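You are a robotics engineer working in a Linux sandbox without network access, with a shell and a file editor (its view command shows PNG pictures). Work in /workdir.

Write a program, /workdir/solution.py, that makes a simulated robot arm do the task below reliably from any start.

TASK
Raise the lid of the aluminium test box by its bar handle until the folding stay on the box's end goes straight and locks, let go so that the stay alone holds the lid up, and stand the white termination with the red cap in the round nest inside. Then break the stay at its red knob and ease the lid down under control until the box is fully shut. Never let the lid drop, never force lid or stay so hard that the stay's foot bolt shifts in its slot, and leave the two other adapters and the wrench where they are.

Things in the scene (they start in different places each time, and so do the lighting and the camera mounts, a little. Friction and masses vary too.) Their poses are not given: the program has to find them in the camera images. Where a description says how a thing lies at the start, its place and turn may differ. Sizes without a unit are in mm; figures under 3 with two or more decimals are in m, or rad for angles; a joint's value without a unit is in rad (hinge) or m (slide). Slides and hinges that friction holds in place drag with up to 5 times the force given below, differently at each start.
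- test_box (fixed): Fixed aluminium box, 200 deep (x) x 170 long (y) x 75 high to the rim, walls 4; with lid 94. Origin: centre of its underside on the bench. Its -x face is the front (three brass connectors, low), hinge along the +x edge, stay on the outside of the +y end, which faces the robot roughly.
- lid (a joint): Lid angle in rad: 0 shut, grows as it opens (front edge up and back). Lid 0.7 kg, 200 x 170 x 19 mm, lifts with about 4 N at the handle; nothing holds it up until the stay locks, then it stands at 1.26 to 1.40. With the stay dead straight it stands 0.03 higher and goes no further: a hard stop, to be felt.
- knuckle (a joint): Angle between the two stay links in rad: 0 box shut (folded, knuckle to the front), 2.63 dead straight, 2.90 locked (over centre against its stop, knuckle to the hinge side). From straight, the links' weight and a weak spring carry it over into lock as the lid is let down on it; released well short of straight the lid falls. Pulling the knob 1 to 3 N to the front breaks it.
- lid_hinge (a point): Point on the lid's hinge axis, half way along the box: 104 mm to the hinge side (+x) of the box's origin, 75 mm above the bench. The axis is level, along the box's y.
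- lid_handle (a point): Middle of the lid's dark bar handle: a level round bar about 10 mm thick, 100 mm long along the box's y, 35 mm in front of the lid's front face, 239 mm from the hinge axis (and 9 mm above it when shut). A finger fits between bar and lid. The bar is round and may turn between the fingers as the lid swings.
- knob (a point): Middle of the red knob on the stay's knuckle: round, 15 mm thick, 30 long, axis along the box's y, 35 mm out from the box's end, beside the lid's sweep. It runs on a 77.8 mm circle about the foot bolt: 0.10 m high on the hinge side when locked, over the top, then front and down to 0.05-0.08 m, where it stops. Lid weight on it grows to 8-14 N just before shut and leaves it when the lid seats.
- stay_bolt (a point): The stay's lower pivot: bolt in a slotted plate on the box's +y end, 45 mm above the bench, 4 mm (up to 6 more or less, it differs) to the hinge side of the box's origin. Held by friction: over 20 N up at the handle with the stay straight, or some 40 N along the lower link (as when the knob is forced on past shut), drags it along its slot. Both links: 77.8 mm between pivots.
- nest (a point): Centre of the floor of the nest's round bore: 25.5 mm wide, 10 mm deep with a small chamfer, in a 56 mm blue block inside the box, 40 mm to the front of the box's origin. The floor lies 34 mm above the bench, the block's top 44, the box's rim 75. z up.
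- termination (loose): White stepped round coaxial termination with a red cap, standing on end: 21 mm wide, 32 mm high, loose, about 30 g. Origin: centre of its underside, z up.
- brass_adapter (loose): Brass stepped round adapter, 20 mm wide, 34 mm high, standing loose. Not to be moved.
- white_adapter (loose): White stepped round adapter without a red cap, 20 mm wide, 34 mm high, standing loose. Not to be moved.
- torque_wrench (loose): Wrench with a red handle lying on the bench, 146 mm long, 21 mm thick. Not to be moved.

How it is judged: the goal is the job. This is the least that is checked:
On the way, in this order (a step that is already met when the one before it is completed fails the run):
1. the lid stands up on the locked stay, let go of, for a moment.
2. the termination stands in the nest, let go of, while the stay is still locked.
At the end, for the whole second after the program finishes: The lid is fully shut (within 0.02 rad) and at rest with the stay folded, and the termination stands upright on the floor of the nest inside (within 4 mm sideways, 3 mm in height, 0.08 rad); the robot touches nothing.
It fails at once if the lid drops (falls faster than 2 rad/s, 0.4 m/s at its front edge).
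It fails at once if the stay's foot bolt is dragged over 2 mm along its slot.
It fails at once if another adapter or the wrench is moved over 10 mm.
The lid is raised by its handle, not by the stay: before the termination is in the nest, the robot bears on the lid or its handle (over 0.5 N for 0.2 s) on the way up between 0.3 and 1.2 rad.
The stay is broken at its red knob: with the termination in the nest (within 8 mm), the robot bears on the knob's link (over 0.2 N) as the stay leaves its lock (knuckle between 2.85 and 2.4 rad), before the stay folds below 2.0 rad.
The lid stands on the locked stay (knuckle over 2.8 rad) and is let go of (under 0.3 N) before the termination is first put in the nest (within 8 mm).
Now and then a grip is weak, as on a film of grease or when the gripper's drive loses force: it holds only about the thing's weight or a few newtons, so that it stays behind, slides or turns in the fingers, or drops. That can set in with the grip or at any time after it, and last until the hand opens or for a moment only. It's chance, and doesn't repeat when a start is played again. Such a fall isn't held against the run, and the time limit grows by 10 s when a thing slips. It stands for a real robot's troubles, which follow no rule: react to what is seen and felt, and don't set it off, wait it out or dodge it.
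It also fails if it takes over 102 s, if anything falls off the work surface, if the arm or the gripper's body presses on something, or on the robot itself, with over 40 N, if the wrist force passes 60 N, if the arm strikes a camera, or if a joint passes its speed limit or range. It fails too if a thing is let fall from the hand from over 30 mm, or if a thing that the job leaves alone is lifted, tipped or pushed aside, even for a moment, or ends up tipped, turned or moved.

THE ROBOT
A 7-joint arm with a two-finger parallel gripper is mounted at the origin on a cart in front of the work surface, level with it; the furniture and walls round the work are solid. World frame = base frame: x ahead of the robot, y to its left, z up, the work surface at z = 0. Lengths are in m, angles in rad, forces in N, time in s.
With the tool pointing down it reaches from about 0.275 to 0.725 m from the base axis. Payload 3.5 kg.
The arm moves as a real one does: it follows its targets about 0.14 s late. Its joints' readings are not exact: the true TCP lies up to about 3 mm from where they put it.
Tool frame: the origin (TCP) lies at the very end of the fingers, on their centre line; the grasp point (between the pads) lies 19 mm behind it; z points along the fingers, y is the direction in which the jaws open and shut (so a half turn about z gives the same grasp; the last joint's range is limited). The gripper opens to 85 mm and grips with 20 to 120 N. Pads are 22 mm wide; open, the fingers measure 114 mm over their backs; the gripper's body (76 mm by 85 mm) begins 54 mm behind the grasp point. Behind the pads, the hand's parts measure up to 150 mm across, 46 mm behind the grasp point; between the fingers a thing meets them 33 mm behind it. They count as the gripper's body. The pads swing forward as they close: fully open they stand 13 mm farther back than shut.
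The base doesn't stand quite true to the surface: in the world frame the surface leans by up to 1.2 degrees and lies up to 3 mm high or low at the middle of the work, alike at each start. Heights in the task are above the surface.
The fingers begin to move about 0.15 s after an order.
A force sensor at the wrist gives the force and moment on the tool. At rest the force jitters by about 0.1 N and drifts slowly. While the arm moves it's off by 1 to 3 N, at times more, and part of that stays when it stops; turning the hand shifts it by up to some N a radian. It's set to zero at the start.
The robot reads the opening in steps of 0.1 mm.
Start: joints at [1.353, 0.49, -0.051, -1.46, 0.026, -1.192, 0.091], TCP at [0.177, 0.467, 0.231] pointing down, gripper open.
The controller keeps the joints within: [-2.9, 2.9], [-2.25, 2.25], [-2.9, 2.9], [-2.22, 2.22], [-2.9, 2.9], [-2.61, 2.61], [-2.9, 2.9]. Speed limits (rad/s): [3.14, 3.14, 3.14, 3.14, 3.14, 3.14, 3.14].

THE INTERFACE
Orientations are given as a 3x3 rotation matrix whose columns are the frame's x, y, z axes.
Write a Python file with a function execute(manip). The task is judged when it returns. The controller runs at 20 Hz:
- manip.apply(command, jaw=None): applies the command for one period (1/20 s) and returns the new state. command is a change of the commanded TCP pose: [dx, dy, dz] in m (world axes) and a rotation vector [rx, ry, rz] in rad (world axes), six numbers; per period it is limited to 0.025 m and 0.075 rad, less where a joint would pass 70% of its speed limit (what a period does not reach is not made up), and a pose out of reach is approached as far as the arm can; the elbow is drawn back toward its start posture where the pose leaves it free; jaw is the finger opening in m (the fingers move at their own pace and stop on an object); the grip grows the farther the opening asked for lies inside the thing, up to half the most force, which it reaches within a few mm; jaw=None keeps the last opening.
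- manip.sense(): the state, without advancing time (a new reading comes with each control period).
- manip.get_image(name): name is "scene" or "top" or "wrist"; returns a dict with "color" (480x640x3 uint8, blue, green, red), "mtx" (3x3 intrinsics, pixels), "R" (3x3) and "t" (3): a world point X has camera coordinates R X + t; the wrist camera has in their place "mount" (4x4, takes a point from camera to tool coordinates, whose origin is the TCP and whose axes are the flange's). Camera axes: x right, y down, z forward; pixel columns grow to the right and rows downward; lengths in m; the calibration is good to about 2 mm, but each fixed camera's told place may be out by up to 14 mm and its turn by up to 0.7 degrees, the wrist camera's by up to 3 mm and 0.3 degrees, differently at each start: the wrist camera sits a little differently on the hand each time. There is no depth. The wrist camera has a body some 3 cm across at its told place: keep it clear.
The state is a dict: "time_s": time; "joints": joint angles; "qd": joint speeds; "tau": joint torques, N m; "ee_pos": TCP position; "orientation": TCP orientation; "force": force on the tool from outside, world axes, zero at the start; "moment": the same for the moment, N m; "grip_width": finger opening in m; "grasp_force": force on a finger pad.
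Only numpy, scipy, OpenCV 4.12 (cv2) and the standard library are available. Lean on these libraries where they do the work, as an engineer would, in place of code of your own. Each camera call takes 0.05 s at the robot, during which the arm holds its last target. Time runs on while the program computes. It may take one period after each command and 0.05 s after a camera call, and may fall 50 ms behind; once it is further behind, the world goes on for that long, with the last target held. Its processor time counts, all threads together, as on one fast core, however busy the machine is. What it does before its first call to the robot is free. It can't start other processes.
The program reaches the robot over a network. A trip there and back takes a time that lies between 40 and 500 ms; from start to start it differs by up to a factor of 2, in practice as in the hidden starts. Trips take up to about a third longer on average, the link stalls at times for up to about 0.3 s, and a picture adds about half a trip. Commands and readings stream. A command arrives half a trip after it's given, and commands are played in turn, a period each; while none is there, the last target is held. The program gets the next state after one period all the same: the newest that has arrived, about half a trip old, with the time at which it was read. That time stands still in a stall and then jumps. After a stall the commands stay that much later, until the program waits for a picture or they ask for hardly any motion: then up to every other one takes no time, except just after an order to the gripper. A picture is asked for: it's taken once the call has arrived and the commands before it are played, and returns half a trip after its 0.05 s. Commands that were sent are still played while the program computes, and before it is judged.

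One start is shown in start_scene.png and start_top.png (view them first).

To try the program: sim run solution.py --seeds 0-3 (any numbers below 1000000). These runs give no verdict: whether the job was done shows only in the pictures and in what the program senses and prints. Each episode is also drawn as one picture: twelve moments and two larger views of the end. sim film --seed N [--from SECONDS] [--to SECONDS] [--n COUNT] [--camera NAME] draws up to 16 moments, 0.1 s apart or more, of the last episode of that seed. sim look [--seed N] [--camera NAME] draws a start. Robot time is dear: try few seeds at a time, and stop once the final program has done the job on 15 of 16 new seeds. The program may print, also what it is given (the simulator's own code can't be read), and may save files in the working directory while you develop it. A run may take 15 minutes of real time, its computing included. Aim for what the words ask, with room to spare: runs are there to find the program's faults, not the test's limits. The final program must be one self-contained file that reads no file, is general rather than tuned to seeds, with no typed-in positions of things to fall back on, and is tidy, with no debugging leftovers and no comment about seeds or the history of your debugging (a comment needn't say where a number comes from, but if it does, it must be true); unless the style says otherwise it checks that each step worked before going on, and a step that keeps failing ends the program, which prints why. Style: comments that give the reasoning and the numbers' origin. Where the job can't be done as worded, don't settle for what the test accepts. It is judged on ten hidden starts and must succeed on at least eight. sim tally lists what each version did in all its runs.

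View /workdir/start_scene.png

View /workdir/start_top.png

```bash
cd /workdir; ls -la; sim --help; sim run --help; sim look --help; sim film --help; nproc; python3 -V
```

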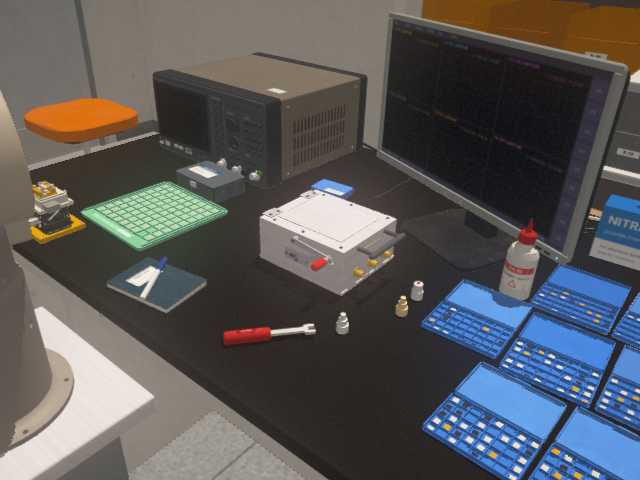

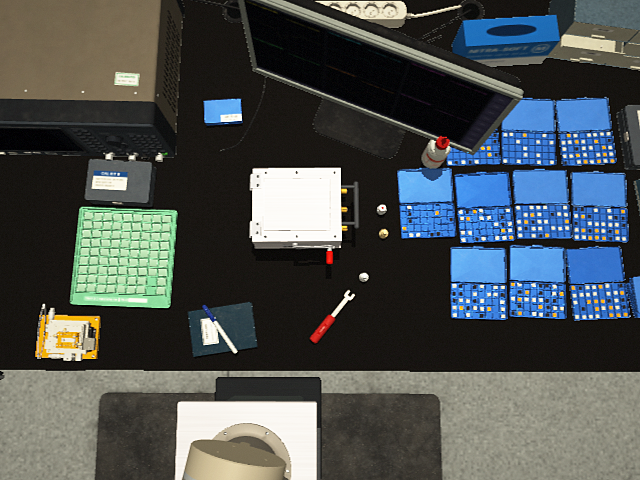

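```text
total 992
drwxr-xr-x  3 agent agent   4096 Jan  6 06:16 .
drwxr-xr-x 23 root  root    4096 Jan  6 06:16 ..
drwxr-xr-x  2 agent agent   4096 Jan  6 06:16 pics
-rw-r--r--  1 agent agent 492787 Jan  1  1970 start_scene.png
-rw-r--r--  1 agent agent 505644 Jan  1  1970 start_top.png
usage: sim [-h] {run,look,film,tally} ...

positional arguments:
  {run,look,film,tally}

options:
  -h, --help            show this help message and exit
usage: sim run [-h] [--seeds SEEDS] [--film] program

positional arguments:
  program

options:
  -h, --help     show this help message and exit
  --seeds SEEDS
  --film
usage: sim look [-h] [--seed SEED] [--camera CAMERA]

options:
  -h, --help       show this help message and exit
  --seed SEED
  --camera CAMERA
usage: sim film [-h] [--seed SEED] [--from START] [--to STOP] [--n N]
                [--camera CAMERA]

options:
  -h, --help       show this help message and exit
  --seed SEED
  --from START
  --to STOP
  --n N
  --camera CAMERA
4
Python 3.13.15
```

```bash
cd /workdir; for s in 1 2 3 4 5 6; do sim look --seed $s --camera top; done; sim look --seed 1 --camera wrist; sim look --seed 1; ls pics; sim tally; python3 -c "import cv2,scipy,numpy;print(cv2.__version__,scipy.__version__,numpy.__version__)"; pip list 2>/dev/null
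```

```text
picture: /workdir/pics/look_1.png
picture: /workdir/pics/look_2.png
picture: /workdir/pics/look_3.png
picture: /workdir/pics/look_4.png
picture: /workdir/pics/look_5.png
picture: /workdir/pics/look_6.png
picture: /workdir/pics/look_7.png
picture: /workdir/pics/look_8.png
look_1.png
look_2.png
look_3.png
look_4.png
look_5.png
look_6.png
look_7.png
look_8.png
no runs yet
4.12.0 1.16.1 2.3.5
```

```bash
cd /workdir; python3 -c "
import cv2,numpy as np
im=[cv2.imread(f'pics/look_{i}.png') for i in range(1,9)]
print([i.shape for i in im])
im=[cv2.resize(i,(640,480)) for i in im]
cv2.imwrite('m.png',np.vstack([np.hstack(im[:3]),np.hstack(im[3:6]),np.hstack(im[6:8]+[im[7]*0])]))"
```

View /workdir/m.png

```text
[(480, 640, 3), (480, 640, 3), (480, 640, 3), (480, 640, 3), (480, 640, 3), (480, 640, 3), (480, 640, 3), (480, 640, 3)]
```

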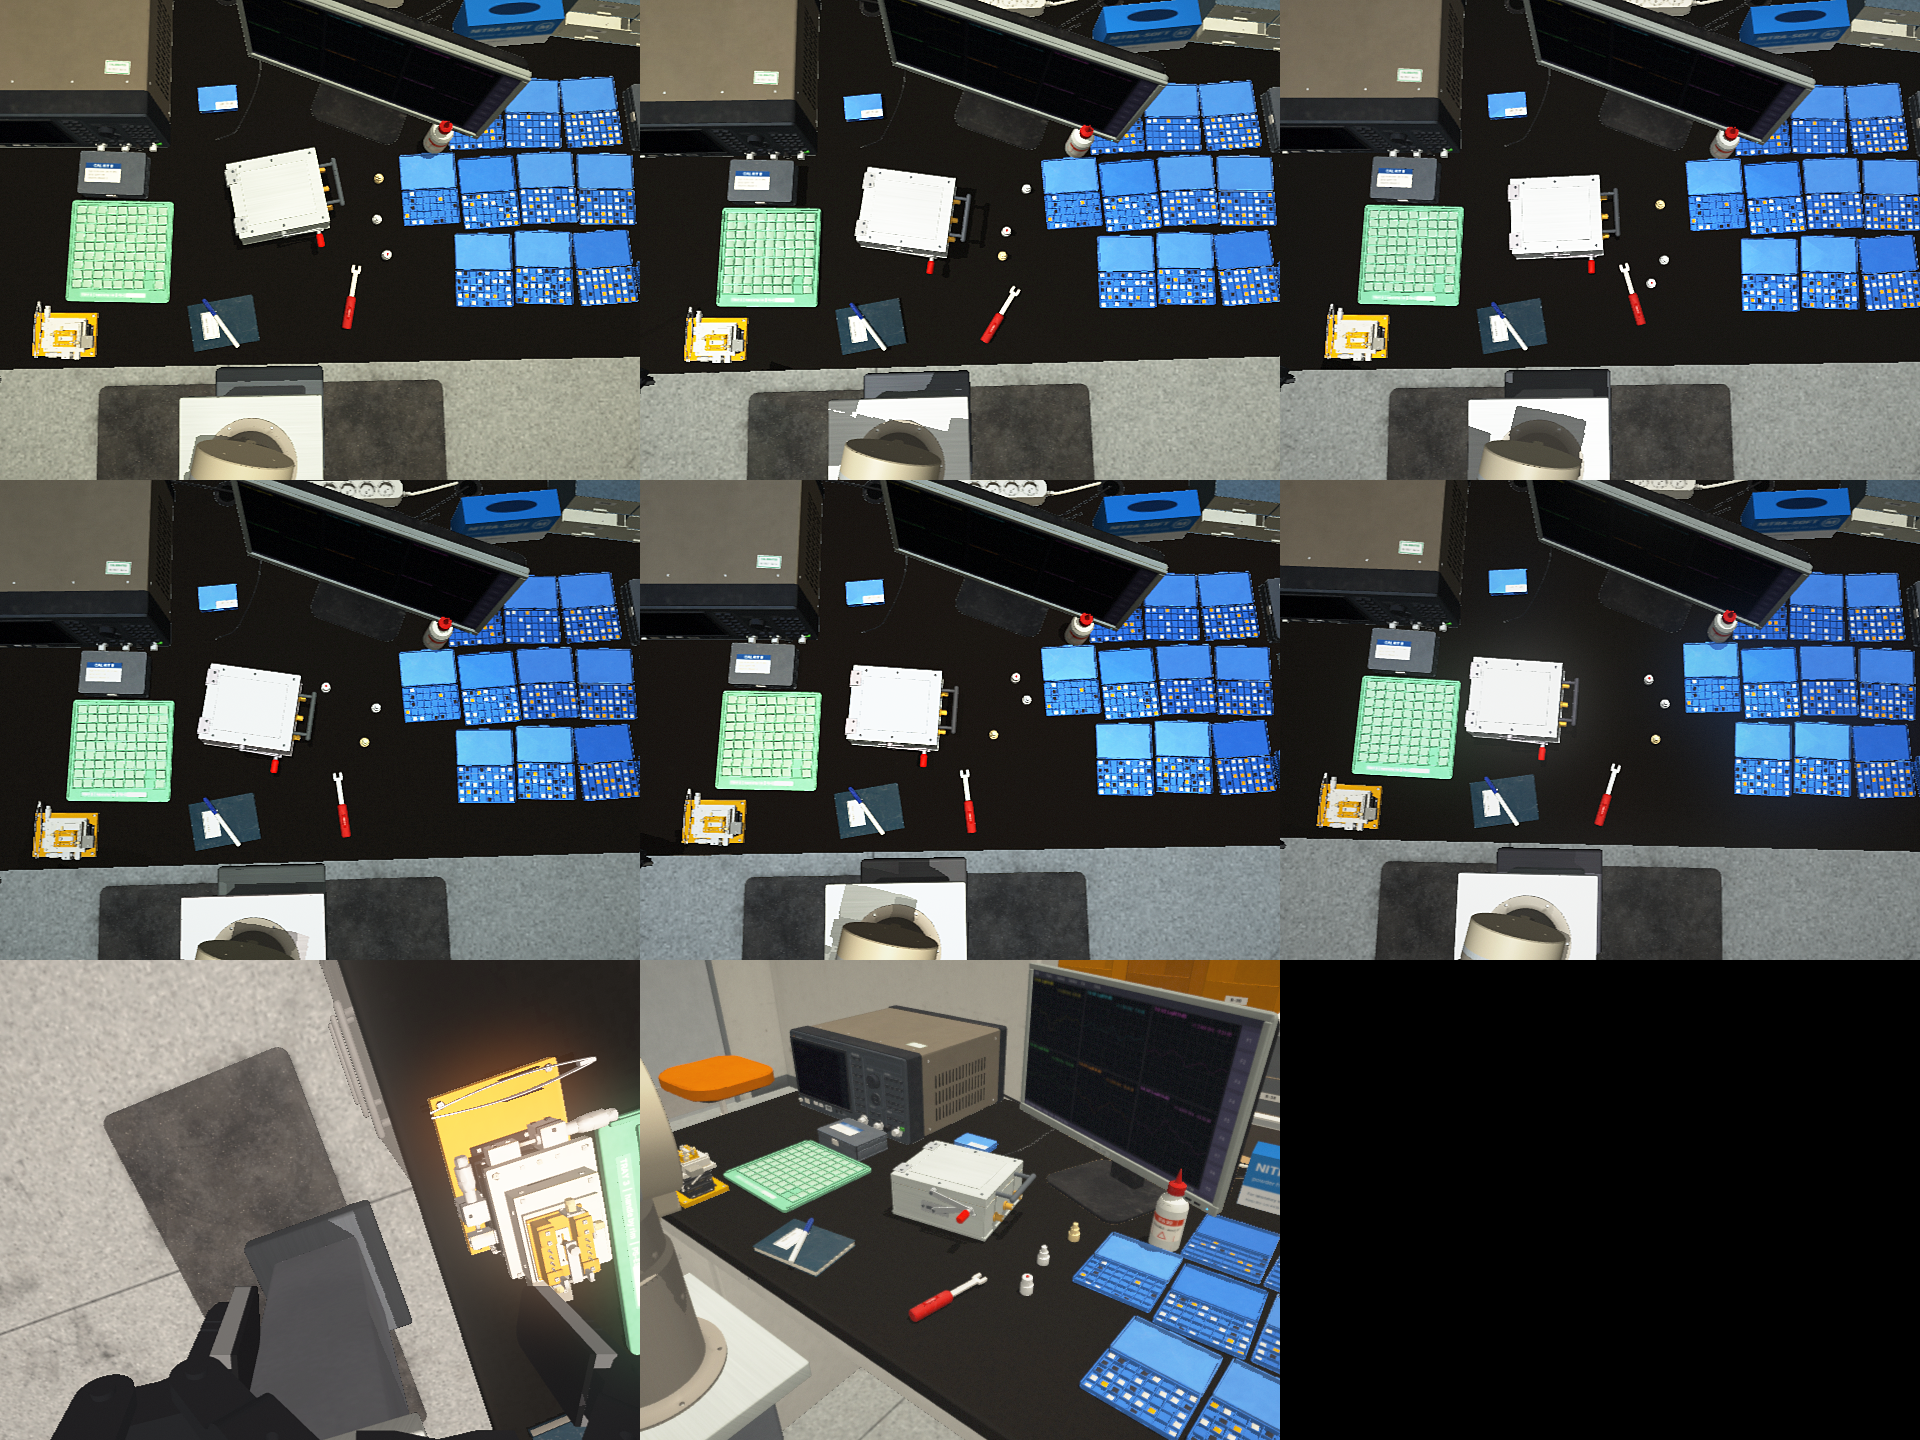

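```bash
cd /workdir; mkdir -p d; cat > p0.py <<'E'
import numpy as np, pickle
np.set_printoptions(precision=4,suppress=True)
def execute(m):
    s=m.sense(); print(s)
    o={}
    for n in ("scene","top","wrist"):
        i=m.get_image(n); o[n]=i
        print(n,{k:v for k,v in i.items() if k!='color'}, m.sense()['time_s'])
    pickle.dump((s,o),open('/workdir/d/p0.pkl','wb'))
E
sim run p0.py --seeds 1
```

```text
seed 1: ran (1.85 s)
  peaks (forces smoothed over 0.04 s; joint_speed as a share of its limit): {'wrist_N': 0.17, 'joint_speed': 0.0}
  printed:
    {'time_s': 0.0, 'joints': array([ 1.3535,  0.4977, -0.0489, -1.4603,  0.0267, -1.1923,  0.0911]), 'qd': array([0.0001, 0.0014, 0.0034, 0.0006, 0.0014, 0.0019, 0.0007]), 'tau': array([ -0.3313, -63.9293,  -7.3699,  27.4344,  -1.947 ,   0.0142,
             0.0393]), 'ee_pos': array([0.176 , 0.467 , 0.2272]), 'orientation': array([[ 0.3537,  0.9354, -0.0035],
           [ 0.9353, -0.3537, -0.0074],
           [-0.0081, -0.0007, -1.    ]]), 'force': array([0., 0., 0.]), 'moment': array([ 0.0035, -0.0081,  0.0024]), 'grasp_force': 0.0, 'grip_width': 0.085405}
    scene {'mtx': array([[551.4113,   0.    , 312.2572],
           [  0.    , 551.4113, 242.3832],
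           [  0.    ,   0.    ,   1.    ]]), 'R': array([[ 0.6287, -0.7777, -0.0014],
           [-0.4045, -0.3255, -0.8547],
           [ 0.6642,  0.5379, -0.5192]]), 't': array([-0.421 ,  0.2317,  0.751 ])} 0.1333
    top {'mtx': array([[597.0325,   0.    , 312.0459],
           [  0.    , 597.0325, 247.4047],
           [  0.    ,   0.    ,   1.    ]]), 'R': array([[-0.0189, -0.9998,  0.0071],
           [-0.9922,  0.0178, -0.1233],
           [ 0.1232, -0.0094, -0.9923]]), 't': array([-0.1188,  0.4728,  1.324 ])} 0.3083
    wrist {'mtx': array([[447.797 ,   0.    , 321.6952],
           [  0.    , 447.797 , 238.5432],
           [  0.    ,   0.    ,   1.    ]]), 'mount': array([[-0.0008, -0.9514, -0.3079,  0.0788],
           [ 1.    , -0.0009,  0.0002, -0.0222],
           [-0.0005, -0.3079,  0.9514, -0.1437],
           [ 0.    ,  0.    ,  0.    ,  1.    ]])} 0.5
1 run
```

```bash
cd /workdir; cat > g.py <<'E'
import numpy as np,pickle,cv2
np.set_printoptions(precision=4,suppress=True)
s,o=pickle.load(open('d/p0.pkl','rb'))
def ray(c,u,v):
    return -c['R'].T@c['t'], c['R'].T@np.linalg.inv(c['mtx'])@[u,v,1]
def bp(c,u,v,z):
    p,d=ray(c,u,v);return p+d*(z-p[2])/d[2]
def tri(a,b):
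    A=0;B=0
    for p,d in (ray(o['top'],*a),ray(o['scene'],*b)):
        d=d/np.linalg.norm(d);M=np.eye(3)-np.outer(d,d);A=A+M;B=B+M@p
    return np.linalg.solve(A,B)
t=o['top']
print(ray(t,0,0)[0],ray(o['scene'],0,0)[0])
for n,u,v,z in [('box',278,192,.094),('knob',320,240,.06),('handle',338,183,.084),('term',386,254,.03),('brass',378,178,.03)]: print(n,bp(t,u,v,z))
print('monitor TR',tri((531,75),(632,55)),'TL',tri((240,-10),(388,5)),'BR',tri((483,135),(572,243)),'bottle',tri((447,124),(541,208)))
cv2.imwrite('m.png',np.hstack([cv2.resize(o['top']['color'][120:340,200:420],None,fx=4,fy=4,interpolation=cv2.INTER_CUBIC),cv2.resize(o['scene']['color'][150:370,235:455],None,fx=4,fy=4,interpolation=cv2.INTER_CUBIC)]))
E
python3 g.py
```

View /workdir/m.png

```text
[ 0.3038 -0.1148  1.3731] [-0.1404 -0.6559  0.5873]
box [ 0.5858 -0.0549  0.094 ]
knob [ 0.483  -0.1452  0.06  ]
handle [ 0.6059 -0.187   0.084 ]
term [ 0.4524 -0.2948  0.03  ]
brass [ 0.6288 -0.2824  0.03  ]
monitor TR [ 0.7109 -0.5049  0.4161] TL [ 0.8729 -0.0179  0.4181] BR [ 0.697  -0.5029  0.1307] bottle [ 0.7187 -0.4293  0.1581]
```

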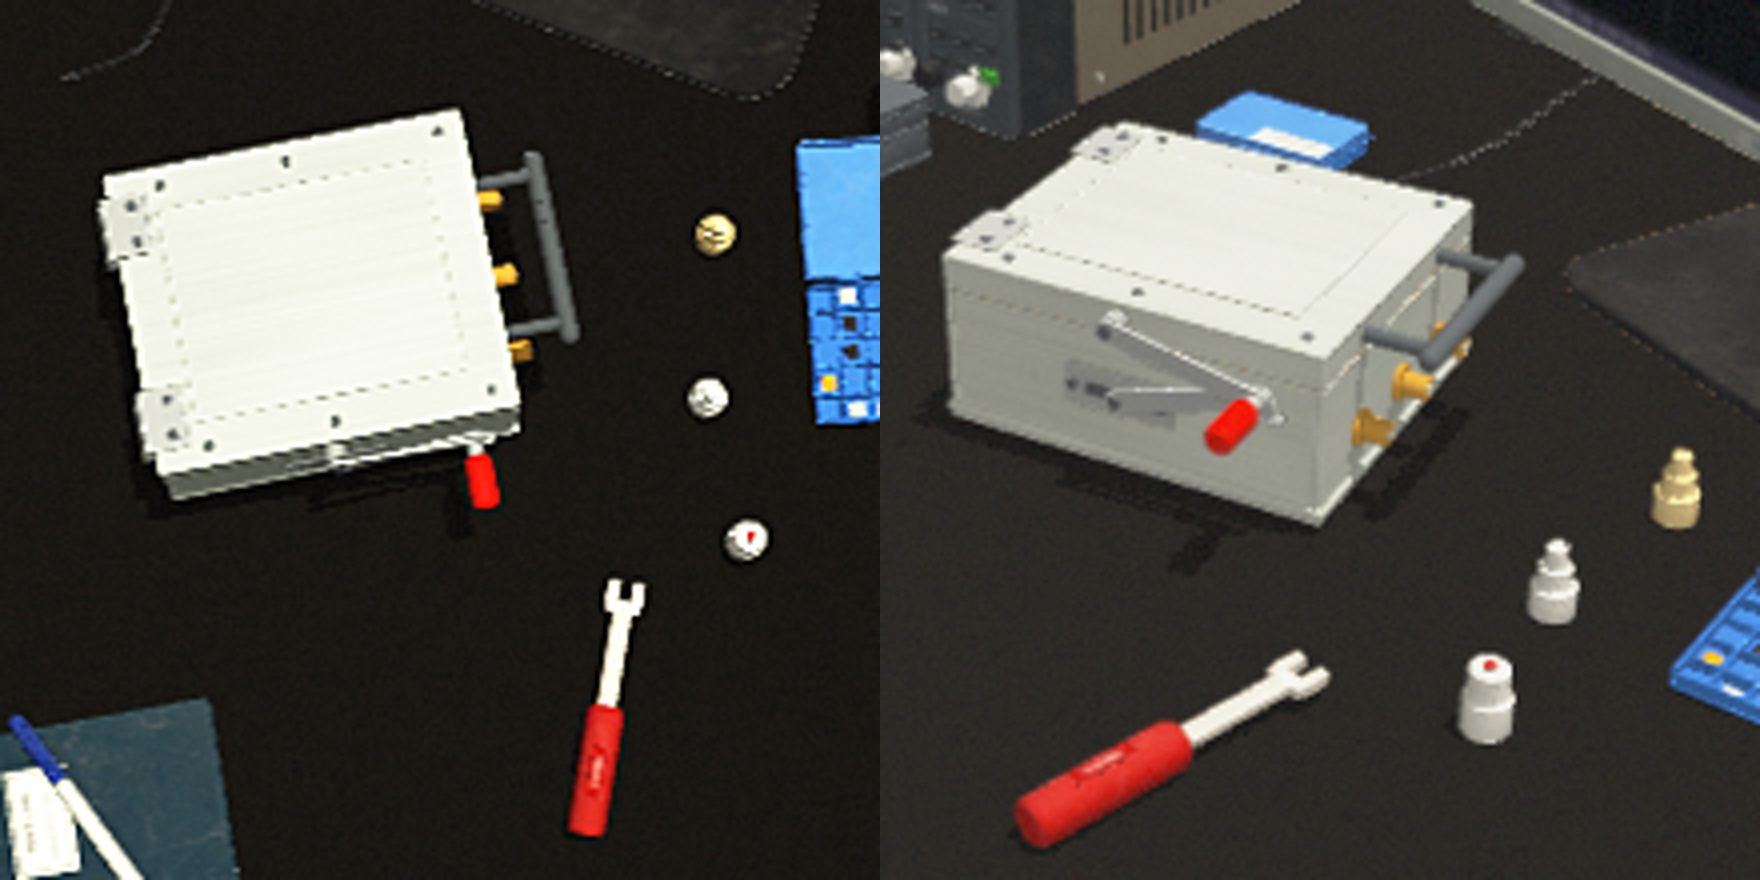

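```bash
cd /workdir; cat > p1.py <<'E'
import numpy as np, pickle
from scipy.spatial.transform import Rotation as Rot
np.set_printoptions(precision=4,suppress=True)
D=np.diag([1.,-1,-1])
def ori(yaw=0,out=0,side=0):
    return Rot.from_euler('x',side,degrees=True).as_matrix()@Rot.from_euler('y',-out,degrees=True).as_matrix()@Rot.from_euler('z',yaw,degrees=True).as_matrix()@D
def execute(m):
    s=m.sense(); P=s['ee_pos'].copy(); R=s['orientation'].copy(); log=[]; ims=[]
    def go(p,r,jaw=None):
        nonlocal P,R
        p=np.array(p);rv=Rot.from_matrix(r@R.T).as_rotvec()
        n=int(20*max(np.linalg.norm(p-P)/.2,np.linalg.norm(rv)/.7,.5))
        u=np.linspace(0,1,n+1);u=u*u*(3-2*u);P0=P.copy()
        for a,d in zip(u[1:],np.diff(u)): log.append((P0+(p-P0)*a,m.apply(np.r_[(p-P0)*d,rv*d],jaw)))
        P,R=p,r
        for i in range(8): log.append((P,m.apply(np.zeros(6))))
        i=m.get_image('wrist');s=m.sense();ims.append((i,s))
        print(round(s['time_s'],2),s['ee_pos']-P,Rot.from_matrix(s['orientation']@R.T).as_rotvec(),s['joints'],s['force'])
    go([.42,.25,.33],ori(30))
    go([.56,-.08,.33],ori(0))
    go([.50,-.08,.27],ori(0,20))
    go([.46,-.13,.14],ori(0,25),0.03)
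    go([.52,-.2,.25],ori(0,10,25),0.085)
    go([.452,-.295,.12],ori(0))
    go([.44,-.295,.05],ori(0))
    go([.5,-.2,.3],ori(-70))
    go([.56,-.08,.33],ori(-150))
    go([.47,-.13,.16],ori(-150,10))
    pickle.dump((log,ims),open('/workdir/d/p1.pkl','wb'))
E
sim run p1.py --seeds 1; python3 -c "
import pickle,cv2,numpy as np
l,ims=pickle.load(open('d/p1.pkl','rb'));im=[i['color'] for i,s in ims][1:]
cv2.imwrite('m.png',np.vstack([np.hstack(im[k:k+3]) for k in (0,3,6)]))"
```

View /workdir/m.png

```text
seed 1: ran (18.7 s)
  peaks (forces smoothed over 0.04 s; joint_speed as a share of its limit): {'wrist_N': 2.16, 'joint_speed': 0.68}
  printed:
    2.27 [0.0013 0.0009 0.0041] [ 0.0036 -0.0071 -0.0004] [ 0.7569  0.4407 -0.1684 -1.2374  0.0709 -1.4614  0.0739] [-2.4558 -0.76    0.017 ]
    4.63 [0.0013 0.0008 0.0042] [-0.0006 -0.0077 -0.0003] [-0.0079  0.6098 -0.0703 -0.947   0.0402 -1.5782 -0.0647] [-4.4876 -0.0798 -0.055 ]
    5.73 [0.0022 0.0006 0.0057] [-0.0001 -0.0075 -0.0004] [ 0.1581  0.2909 -0.2761 -1.7046  0.1534 -0.8057 -0.1793] [-5.6264  0.1906 -0.7192]
    7.03 [0.0026 0.001  0.005 ] [-0.     -0.0069  0.0002] [-0.1618  0.3653 -0.1122 -2.0473  0.4725 -0.3338 -0.6752] [-5.1852  0.1403 -0.9765]
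    8.34 [0.001  0.0025 0.0022] [-0.0055 -0.007  -0.0033] [-0.6554  0.6011  0.1639 -1.192   0.3752 -1.4162 -0.5475] [-4.9871 -1.1096 -2.0188]
    9.82 [0.0016 0.0012 0.0038] [-0.007  -0.0106  0.0005] [-0.4395  0.6891 -0.05   -1.4744  0.037  -0.9664 -0.4993] [-4.5726  0.0047  0.525 ]
    10.93 [0.0011 0.0013 0.0029] [-0.0066 -0.0088  0.0008] [-0.4478  0.7801 -0.0522 -1.5628  0.0493 -0.7891 -0.5201] [-4.2866 -0.0634  0.1069]
    13.22 [0.001  0.0016 0.0031] [-0.0103  0.0029  0.0006] [-0.1751  0.582  -0.171  -1.1134  0.0835 -1.4528  0.893 ] [-6.3293  4.1752  0.1557]
    15.8 [0.0009 0.0016 0.003 ] [0.001  0.0118 0.0008] [ 0.0144  0.6486 -0.1242 -0.896   0.0749 -1.6125  2.5347] [-2.1239  7.401  -0.2536]
    17.36 [0.0016 0.0018 0.0033] [0.0012 0.0101 0.0011] [-0.0102  0.507  -0.2317 -1.7143  0.2087 -0.7806  2.2749] [-2.4719  7.3354 -0.0407]
seed 1 drawn, picture: /workdir/pics/film_2_1.png
1 run
```

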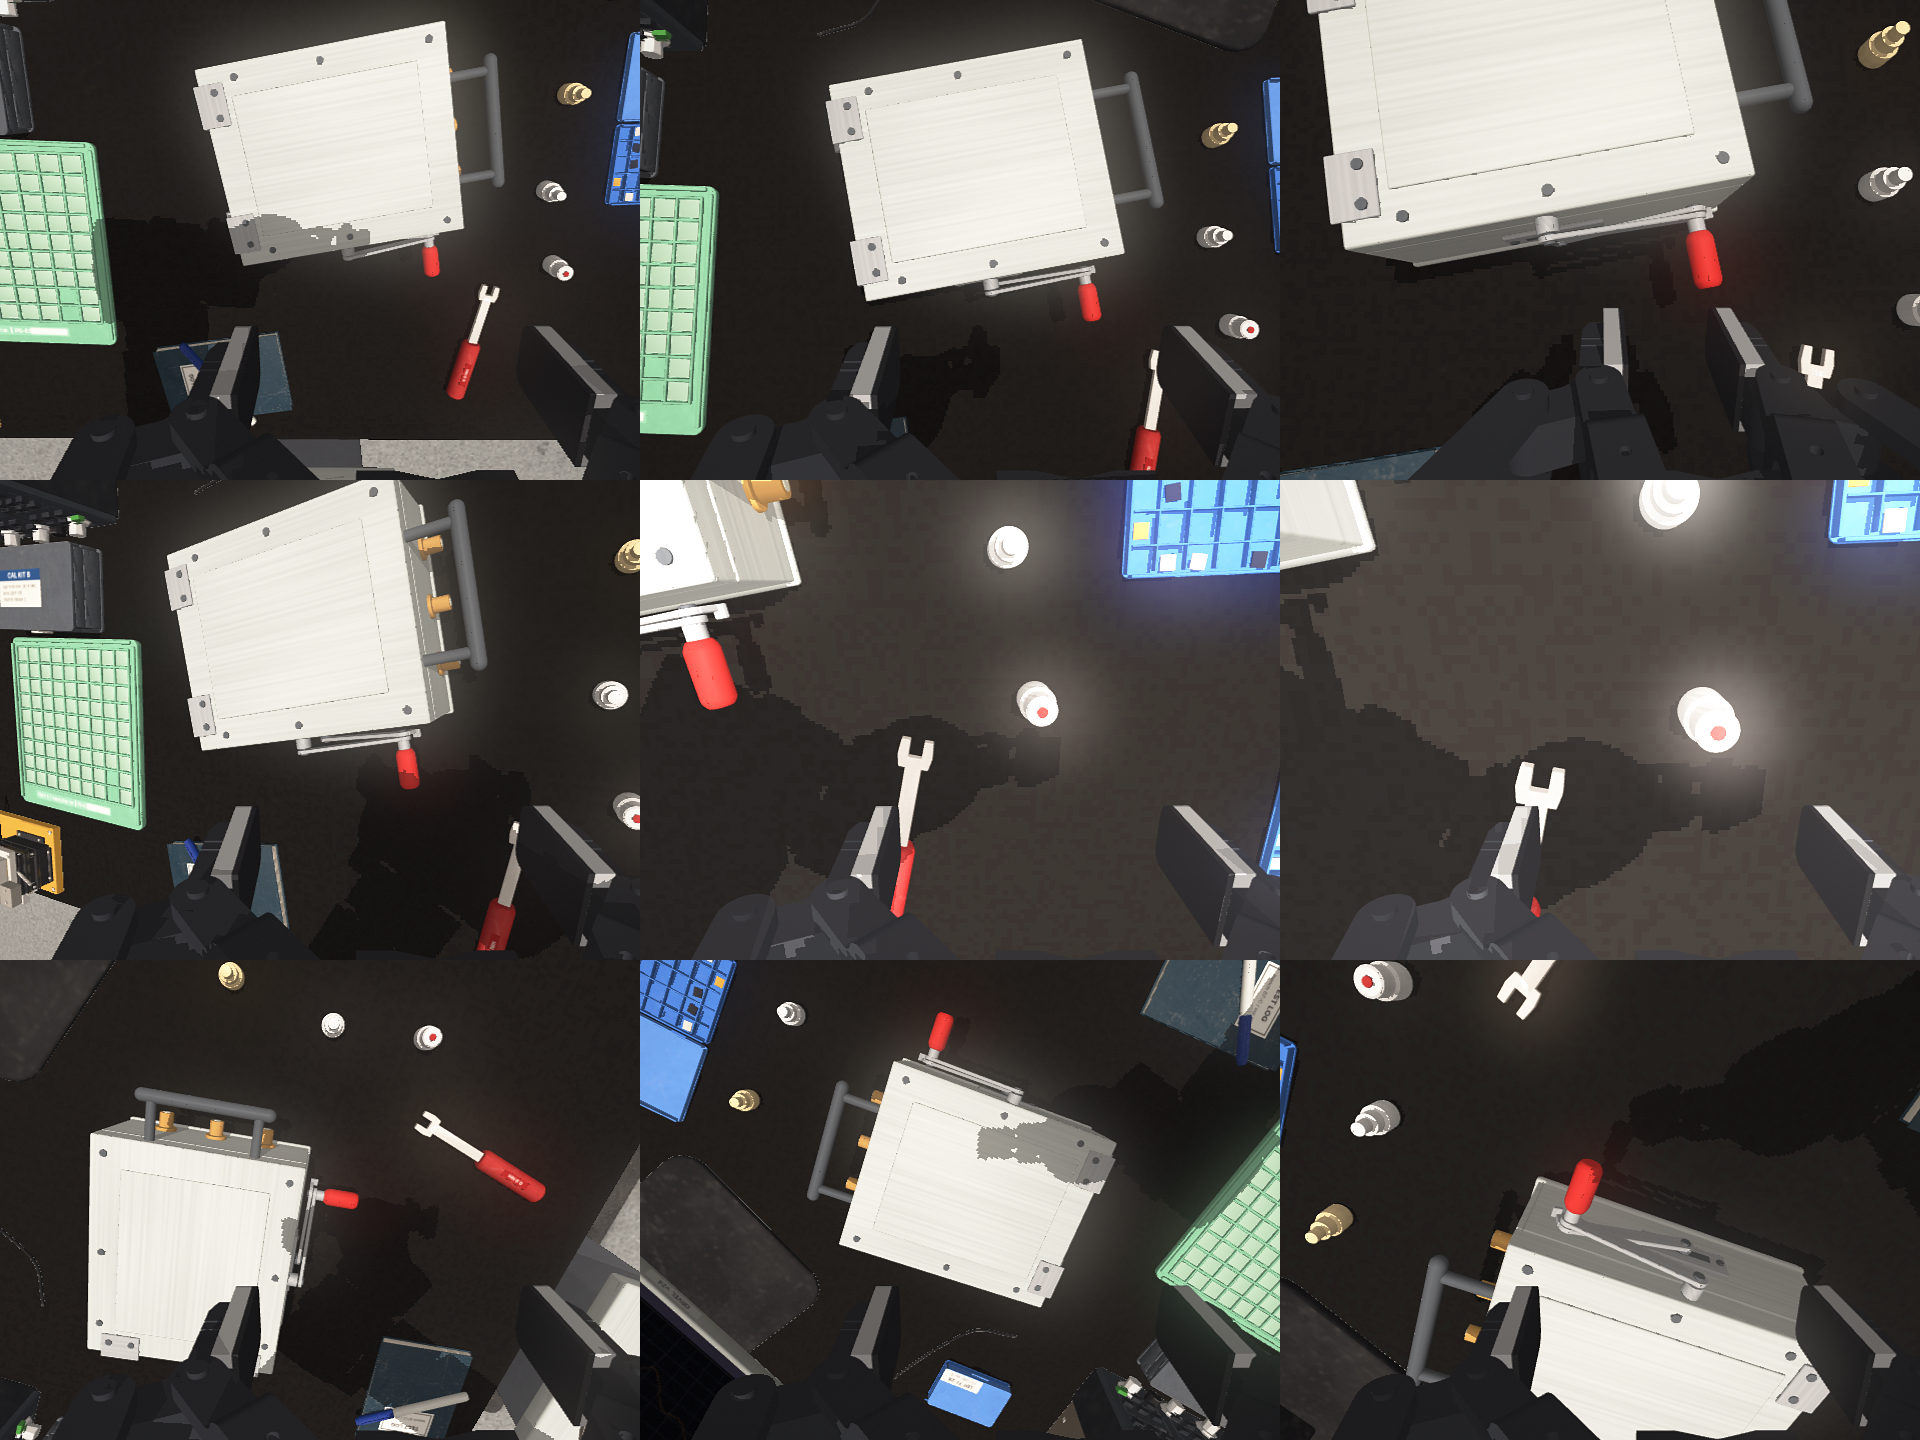

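```bash
cd /workdir; cat > kin.py <<'E'
import numpy as np,pickle
from scipy.spatial.transform import Rotation as Rot
from scipy.optimize import least_squares
np.set_printoptions(precision=4,suppress=True,linewidth=160)
import itertools
AX='zyzyzyz'
def frames(q,sg):
    R=np.eye(3);o=[R]
    for a,s,v in zip(AX,sg,q): R=R@Rot.from_euler(a,s*v).as_matrix();o.append(R)
    return o
if __name__=='__main__':
    l,ims=pickle.load(open('d/p1.pkl','rb'));S=[s for _,s in l][::5]
    best=[]
    for sg in itertools.product((1,-1),repeat=7):
        E=Rot.from_matrix([frames(s['joints'],sg)[-1].T@s['orientation'] for s in S[::4]])
        best.append(((E*E.mean().inv()).magnitude().max(),sg,E.mean().as_rotvec()))
    best.sort(key=lambda b:b[0]);print(best[:3]);sg=best[0][1]
    A=np.vstack([np.hstack(frames(s['joints'],sg)) for s in S]);b=np.hstack([s['ee_pos'] for s in S])
    x=np.linalg.lstsq(A,b,rcond=1e-6)[0];print(x.reshape(-1,3),np.abs(A@x-b).max())
    for p,s in l[60:125]: print(round(s['time_s'],3),p,s['ee_pos']-p,s['force'],np.abs(s['qd']).max().round(3))
E
python3 kin.py
cat > ba.py <<'E'
import numpy as np,pickle,cv2
from scipy.spatial.transform import Rotation as Rot
from scipy.optimize import least_squares
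np.set_printoptions(precision=4,suppress=True,linewidth=160)
l,ims=pickle.load(open('d/p1.pkl','rb'));ims=ims[1:]
def cam(k,d=np.zeros(6)):
    i,s=ims[k];M=i['mount'];return s['orientation']@M[:3,:3]@Rot.from_rotvec(d[3:]).as_matrix(),s['ee_pos']+s['orientation']@(M[:3,3]+d[:3]),i['mtx']
def proj(k,X,d=np.zeros(6)):
    R,p,K=cam(k,d);c=K@R.T@(X-p);return c[:2]/c[2]
def bp(k,u,z):
    R,p,K=cam(k);d=R@np.linalg.inv(K)@[*u,1];return p+d*(z-p[2])/d[2]
X0=[bp(0,u,.094) for u in [(234,76),(320,60),(429,38),(272,248),(350,237),(447,219)]]+[bp(0,(565,273),.032),bp(0,(431,261),.06)]
obs=[]
for k in range(9):
    im=ims[k][0]['color'];g=cv2.cvtColor(im,cv2.COLOR_BGR2GRAY)
    cl=cv2.morphologyEx(g,cv2.MORPH_CLOSE,np.ones((19,19),np.uint8))
    m=cv2.morphologyEx(((g<.75*cl)&(cl>100)).astype(np.uint8),cv2.MORPH_OPEN,np.ones((3,3),np.uint8))
    n,_,st,c=cv2.connectedComponentsWithStats(m);c=c[(st[:,4]>20)&(st[:,4]<260)&(st[:,4]>.6*st[:,2]*st[:,3])]
    f=im.astype(int);n,_,st,cr=cv2.connectedComponentsWithStats((f[...,2]-f[...,:2].max(2)>50).astype(np.uint8))
    for j,X in enumerate(X0):
        cc=c if j<6 else cr
        if not len(cc):continue
        e=np.linalg.norm(cc-proj(k,X),axis=1)
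        if e.min()<22:obs.append((k,j,cc[e.argmin()]))
for w in (1e3,.3):
    f=lambda x:np.r_[np.hstack([proj(k,x[6+3*j:9+3*j],x[:6])-u for k,j,u in obs]),w*x[:3]/.002,w*x[3:6]/.003]
    r=least_squares(f,np.r_[np.zeros(6),np.ravel(X0)],loss='soft_l1',x_scale=1e-3)
    print(r.x.reshape(-1,3),np.std(r.fun))
for o,e in zip(obs,r.fun.reshape(-1,2)):print(o[:2],e.round(1),end=';')
X=r.x[6:].reshape(-1,3);print();print(np.linalg.norm(X[:6,None]-X[:6],axis=2))
E
python3 ba.py
```

View /workdir/pics/film_2_1.png

```text
[(np.float64(6.493291407164501e-16), (1, 1, 1, -1, 1, -1, 1), array([ 0.    , -0.    ,  3.1416])), (np.float64(0.41940287514981844), (1, 1, -1, -1, 1, -1, 1), array([ 0.0757,  0.0775, -2.9326])), (np.float64(0.7561124492883987), (1, 1, 1, -1, -1, -1, 1), array([ 0.0051, -0.1875, -3.0161]))]
[[ 0.     -0.      0.1724]
 [-0.      0.0597  0.1724]
 [ 0.      0.0597  0.2083]
 [-0.     -0.0497  0.2083]
 [ 0.     -0.0497  0.1656]
 [-0.     -0.038   0.1656]
 [-0.     -0.038   0.1805]
 [-0.      0.      0.1805]] 9.992007221626409e-16
3.217 [0.499  0.0638 0.33  ] [-0.0264  0.065   0.0048] [-2.793  -0.0405 -0.5941] 0.606
3.267 [0.5049 0.0499 0.33  ] [-0.0266  0.0652  0.0048] [-3.4001 -0.0776 -0.5192] 0.626
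3.317 [0.5107 0.0362 0.33  ] [-0.0265  0.065   0.0048] [-3.7785 -0.3756 -0.4685] 0.64
3.358 [0.5164 0.0228 0.33  ] [-0.0273  0.0666  0.0047] [-4.8142 -0.364  -0.1679] 0.645
3.408 [0.5219 0.0098 0.33  ] [-0.0269  0.0652  0.0047] [-2.7929 -0.4578  0.2457] 0.652
3.45 [ 0.5272 -0.0027  0.33  ] [-0.0273  0.0654  0.0048] [-3.7546 -0.2695  0.812 ] 0.661
3.517 [ 0.5322 -0.0146  0.33  ] [-0.0246  0.0581  0.0049] [-5.5465 -0.8102  0.3922] 0.648
3.567 [ 0.537  -0.0258  0.33  ] [-0.0237  0.0559  0.0048] [-4.7193 -0.6879 -1.1094] 0.634
3.608 [ 0.5414 -0.0362  0.33  ] [-0.0235  0.0554  0.0047] [-3.7648 -0.3178 -1.2501] 0.622
3.667 [ 0.5454 -0.0457  0.33  ] [-0.0213  0.0503  0.0045] [-4.5026 -0.3197 -0.5896] 0.599
3.717 [ 0.5491 -0.0542  0.33  ] [-0.0198  0.047   0.0043] [-3.8271 -0.3772 -0.0043] 0.572
3.767 [ 0.5522 -0.0617  0.33  ] [-0.0182  0.043   0.0042] [-3.7863  0.1691 -0.3502] 0.539
3.817 [ 0.5549 -0.0681  0.33  ] [-0.0163  0.0383  0.0041] [-3.4362 -0.3979 -0.3002] 0.507
3.867 [ 0.5571 -0.0731  0.33  ] [-0.0142  0.0332  0.004 ] [-4.566  -0.4876 -0.641 ] 0.465
3.917 [ 0.5587 -0.0769  0.33  ] [-0.0119  0.0277  0.0039] [-5.083  -0.1907 -0.9447] 0.42
3.967 [ 0.5597 -0.0792  0.33  ] [-0.0095  0.0217  0.0038] [-4.6923 -0.2973 -1.4738] 0.373
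4.017 [ 0.56 -0.08  0.33] [-0.0069  0.0153  0.0037] [-4.5388 -0.268  -0.4089] 0.322
4.058 [ 0.56 -0.08  0.33] [-0.0048  0.0102  0.0036] [-3.816  -0.2723  0.0337] 0.277
4.1 [ 0.56 -0.08  0.33] [-0.0031  0.0061  0.0035] [-4.4703 -0.6422 -0.2156] 0.224
4.15 [ 0.56 -0.08  0.33] [-0.0014  0.0027  0.0035] [-4.1243 -0.9076  0.3106] 0.156
4.217 [ 0.56 -0.08  0.33] [0.0001 0.0006 0.0036] [-4.3059 -0.8136 -0.12  ] 0.103
4.267 [ 0.56 -0.08  0.33] [0.0006 0.0004 0.0038] [-4.4583 -0.2979  0.1998] 0.089
4.317 [ 0.56 -0.08  0.33] [0.001  0.0006 0.0036] [-4.4477 -0.0945  0.2082] 0.087
4.358 [ 0.56 -0.08  0.33] [0.0013 0.0009 0.0031] [-4.5452  0.1516 -0.2526] 0.086
4.4 [ 0.56 -0.08  0.33] [0.0017 0.0011 0.0032] [-4.6848  0.1793 -0.2247] 0.08
4.683 [ 0.5583 -0.08    0.3283] [0.0029 0.0008 0.0059] [-4.6151 -0.0083 -0.1021] 0.017
4.725 [ 0.5538 -0.08    0.3238] [0.0074 0.0007 0.0105] [-4.6181 -0.0752 -0.0086] 0.008
4.775 [ 0.547 -0.08   0.317] [0.0141 0.0006 0.0172] [-4.7144 -0.0277  0.4706] 0.028
4.825 [ 0.5389 -0.08    0.3089] [0.0226 0.0005 0.0246] [-4.1503  0.6045  0.8141] 0.279
4.883 [ 0.53 -0.08  0.3 ] [ 0.0316 -0.0002  0.0305] [-2.802  -0.6025  1.0118] 0.848
4.917 [ 0.5211 -0.08    0.2911] [ 0.0393 -0.0001  0.0365] [-2.8496 -0.175   0.3125] 1.213
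4.983 [ 0.513 -0.08   0.283] [0.0415 0.0005 0.0375] [-3.5606 -0.6548  1.4089] 1.824
5.033 [ 0.5062 -0.08    0.2762] [0.0405 0.0005 0.0379] [-4.3295 -0.3981  0.9393] 2.032
5.075 [ 0.5017 -0.08    0.2717] [0.0377 0.0003 0.0367] [-5.185   0.2575  0.0559] 2.072
5.133 [ 0.5  -0.08  0.27] [0.0284 0.0001 0.03  ] [-4.6924  0.0327 -0.019 ] 2.01
5.167 [ 0.5  -0.08  0.27] [ 0.0222 -0.0001  0.0251] [-5.5575 -0.5002 -0.37  ] 1.857
5.233 [ 0.5  -0.08  0.27] [ 0.0106 -0.0005  0.0167] [-6.5179  0.915  -1.5783] 1.314
5.283 [ 0.5  -0.08  0.27] [ 0.0047 -0.0005  0.0118] [-7.5695 -0.6299 -2.4435] 0.948
5.317 [ 0.5  -0.08  0.27] [ 0.0023 -0.0003  0.0097] [-7.3731  0.1197 -1.4171] 0.675
5.383 [ 0.5  -0.08  0.27] [ 0.0001 -0.0003  0.0075] [-6.6888 -0.3826 -1.6236] 0.263
5.433 [ 0.5  -0.08  0.27] [ 0.0006 -0.0001  0.007 ] [-5.9173 -0.1575 -1.3345] 0.136
5.475 [ 0.5  -0.08  0.27] [ 0.0016 -0.0001  0.0071] [-5.3616  0.1027 -0.8422] 0.086
5.533 [ 0.5  -0.08  0.27] [ 0.0025 -0.0004  0.0072] [-5.1824 -0.1431 -0.8047] 0.041
5.783 [ 0.4994 -0.0807  0.2681] [0.0027 0.0015 0.0073] [-5.4306 -0.0535 -0.9187] 0.008
5.817 [ 0.4978 -0.0828  0.2628] [0.0043 0.0035 0.0125] [-5.5778 -0.1341 -0.8869] 0.005
5.883 [ 0.4953 -0.0859  0.2547] [0.0068 0.0066 0.0203] [-5.6611 -0.0436 -0.7809] 0.018
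5.925 [ 0.4921 -0.0899  0.2442] [0.0101 0.0104 0.0305] [-5.6137  0.3363 -0.7077] 0.062
5.983 [ 0.4883 -0.0946  0.2321] [0.0139 0.0141 0.0414] [-6.007  -0.3432 -0.36  ] 0.209
6.025 [ 0.4843 -0.0997  0.2188] [0.0178 0.0182 0.0523] [-4.5855  0.2475  0.71  ] 0.367
6.083 [ 0.48  -0.105  0.205] [0.0205 0.0211 0.0594] [-4.1314  0.0463  0.8162] 0.576
6.133 [ 0.4757 -0.1103  0.1912] [0.0222 0.0232 0.0647] [-4.5576  0.8247 -0.0681] 0.733
6.183 [ 0.4717 -0.1154  0.1779] [0.0229 0.0243 0.0671] [-5.0738  0.4339  0.1158] 0.851
6.233 [ 0.4679 -0.1201  0.1658] [0.0226 0.0244 0.0669] [-5.7351  1.1388 -0.2088] 0.931
6.283 [ 0.4647 -0.1241  0.1553] [0.0216 0.0235 0.064 ] [-5.2489  0.0106 -0.6997] 0.967
6.325 [ 0.4622 -0.1272  0.1472] [0.0204 0.0224 0.0607] [-6.1524 -0.2494 -1.81  ] 0.998
6.383 [ 0.4606 -0.1293  0.1419] [0.0169 0.0185 0.0501] [-6.1766  0.1503 -1.5666] 1.065
6.425 [ 0.46 -0.13  0.14] [0.0139 0.0152 0.0412] [-4.8454  0.5671 -1.2496] 1.066
6.483 [ 0.46 -0.13  0.14] [0.0093 0.0101 0.0276] [-5.8492 -0.6538 -2.5932] 0.978
6.533 [ 0.46 -0.13  0.14] [0.0059 0.0063 0.018 ] [-5.8493 -0.156  -2.3085] 0.809
6.583 [ 0.46 -0.13  0.14] [0.0031 0.0035 0.0108] [-6.59   -0.5223 -2.0623] 0.561
6.625 [ 0.46 -0.13  0.14] [0.0017 0.0019 0.007 ] [-5.9434 -0.4259 -2.4659] 0.363
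6.675 [ 0.46 -0.13  0.14] [0.0011 0.0007 0.0049] [-6.2341 -0.331  -1.7878] 0.209
6.733 [ 0.46 -0.13  0.14] [ 0.0015 -0.0001  0.0048] [-5.9498 -0.5711 -1.1069] 0.108
6.783 [ 0.46 -0.13  0.14] [ 0.0022 -0.0004  0.0051] [-5.6077 -0.269  -0.8476] 0.063
6.825 [ 0.46 -0.13  0.14] [ 0.0023 -0.0001  0.0051] [-5.6447  0.3409 -1.2238] 0.043
[[ 0.      0.      0.    ]
 [ 0.      0.     -0.    ]
 [ 0.6558  0.0134  0.0998]
 [ 0.668  -0.0553  0.1   ]
 [ 0.6839 -0.1398  0.1005]
 [ 0.5106 -0.0132  0.1012]
 [ 0.523  -0.0815  0.1016]
 [ 0.5388 -0.1664  0.1003]
 [ 0.4635 -0.3146  0.0404]
 [ 0.4915 -0.1605  0.076 ]] 1.5704952505408531
[[-0.      0.0012 -0.0007]
 [ 0.006  -0.0021  0.0009]
 [ 0.6579  0.0136  0.0973]
 [ 0.6701 -0.0556  0.0978]
 [ 0.6857 -0.1408  0.0982]
 [ 0.5117 -0.0128  0.0986]
 [ 0.524  -0.0818  0.0992]
 [ 0.5398 -0.1666  0.0997]
 [ 0.4638 -0.316   0.0378]
 [ 0.492  -0.1618  0.0729]] 0.8400249374449553
(0, 0) [-0.5 -0.6];(0, 1) [-0.6 -0.7];(0, 2) [-0.7 -1. ];(0, 3) [-0.6 -0.3];(0, 4) [-0.5 -0.4];(0, 5) [-0.7 -0.8];(0, 6) [ 0.7 -0.5];(0, 7) [-0.7 -1.2];(1, 0) [ 1.6 -0.3];(1, 1) [ 1.6 -0.1];(1, 2) [ 2.  -0.3];(1, 3) [ 0.9 -0.5];(1, 4) [ 0.6 -0.4];(1, 5) [ 1.4 -0.3];(1, 6) [3.1 0.6];(1, 7) [1.  0.1];(2, 3) [1.5 0.4];(2, 4) [1.  0.5];(2, 5) [1.  1.1];(2, 7) [0.7 2.3];(3, 0) [0.1 1.4];(3, 1) [-0.4  1.3];(3, 2) [-0.7  1.8];(3, 3) [-1.   0.3];(3, 4) [-1.8  0.3];(3, 5) [-2.4  0.1];(3, 6) [-0.7  0. ];(3, 7) [-1.5 -0. ];(4, 5) [-0.1 -0. ];(4, 6) [-0.3 -0.2];(5, 6) [-0.9 -0.3];(6, 0) [0.1 0.1];(6, 1) [-0.1 -0.4];(6, 2) [ 0.2 -0.8];(6, 3) [-0.6  0.6];(6, 4) [-0.5  0.4];(6, 5) [-0.8  0.2];(6, 6) [-0.5 -0.8];(6, 7) [-0.4 -0.4];(7, 0) [0.4 0.3];(7, 1) [0.2 0.2];(7, 2) [0.1 0.1];(7, 3) [0.2 0.4];(7, 4) [0.2 0.5];(7, 5) [0.5 1. ];(7, 7) [0.2 0.8];(8, 3) [ 0.4 -0.2];(8, 4) [ 0.  -0.4];(8, 5) [-0.3 -0.8];(8, 6) [-0.2 -1.4];
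[[0.     0.0703 0.1569 0.1485 0.1644 0.2155]
 [0.0703 0.     0.0866 0.1641 0.1484 0.1712]
 [0.1569 0.0866 0.     0.2161 0.1721 0.1482]
 [0.1485 0.1641 0.2161 0.     0.0702 0.1564]
 [0.1644 0.1484 0.1721 0.0702 0.     0.0862]
 [0.2155 0.1712 0.1482 0.1564 0.0862 0.    ]]
```

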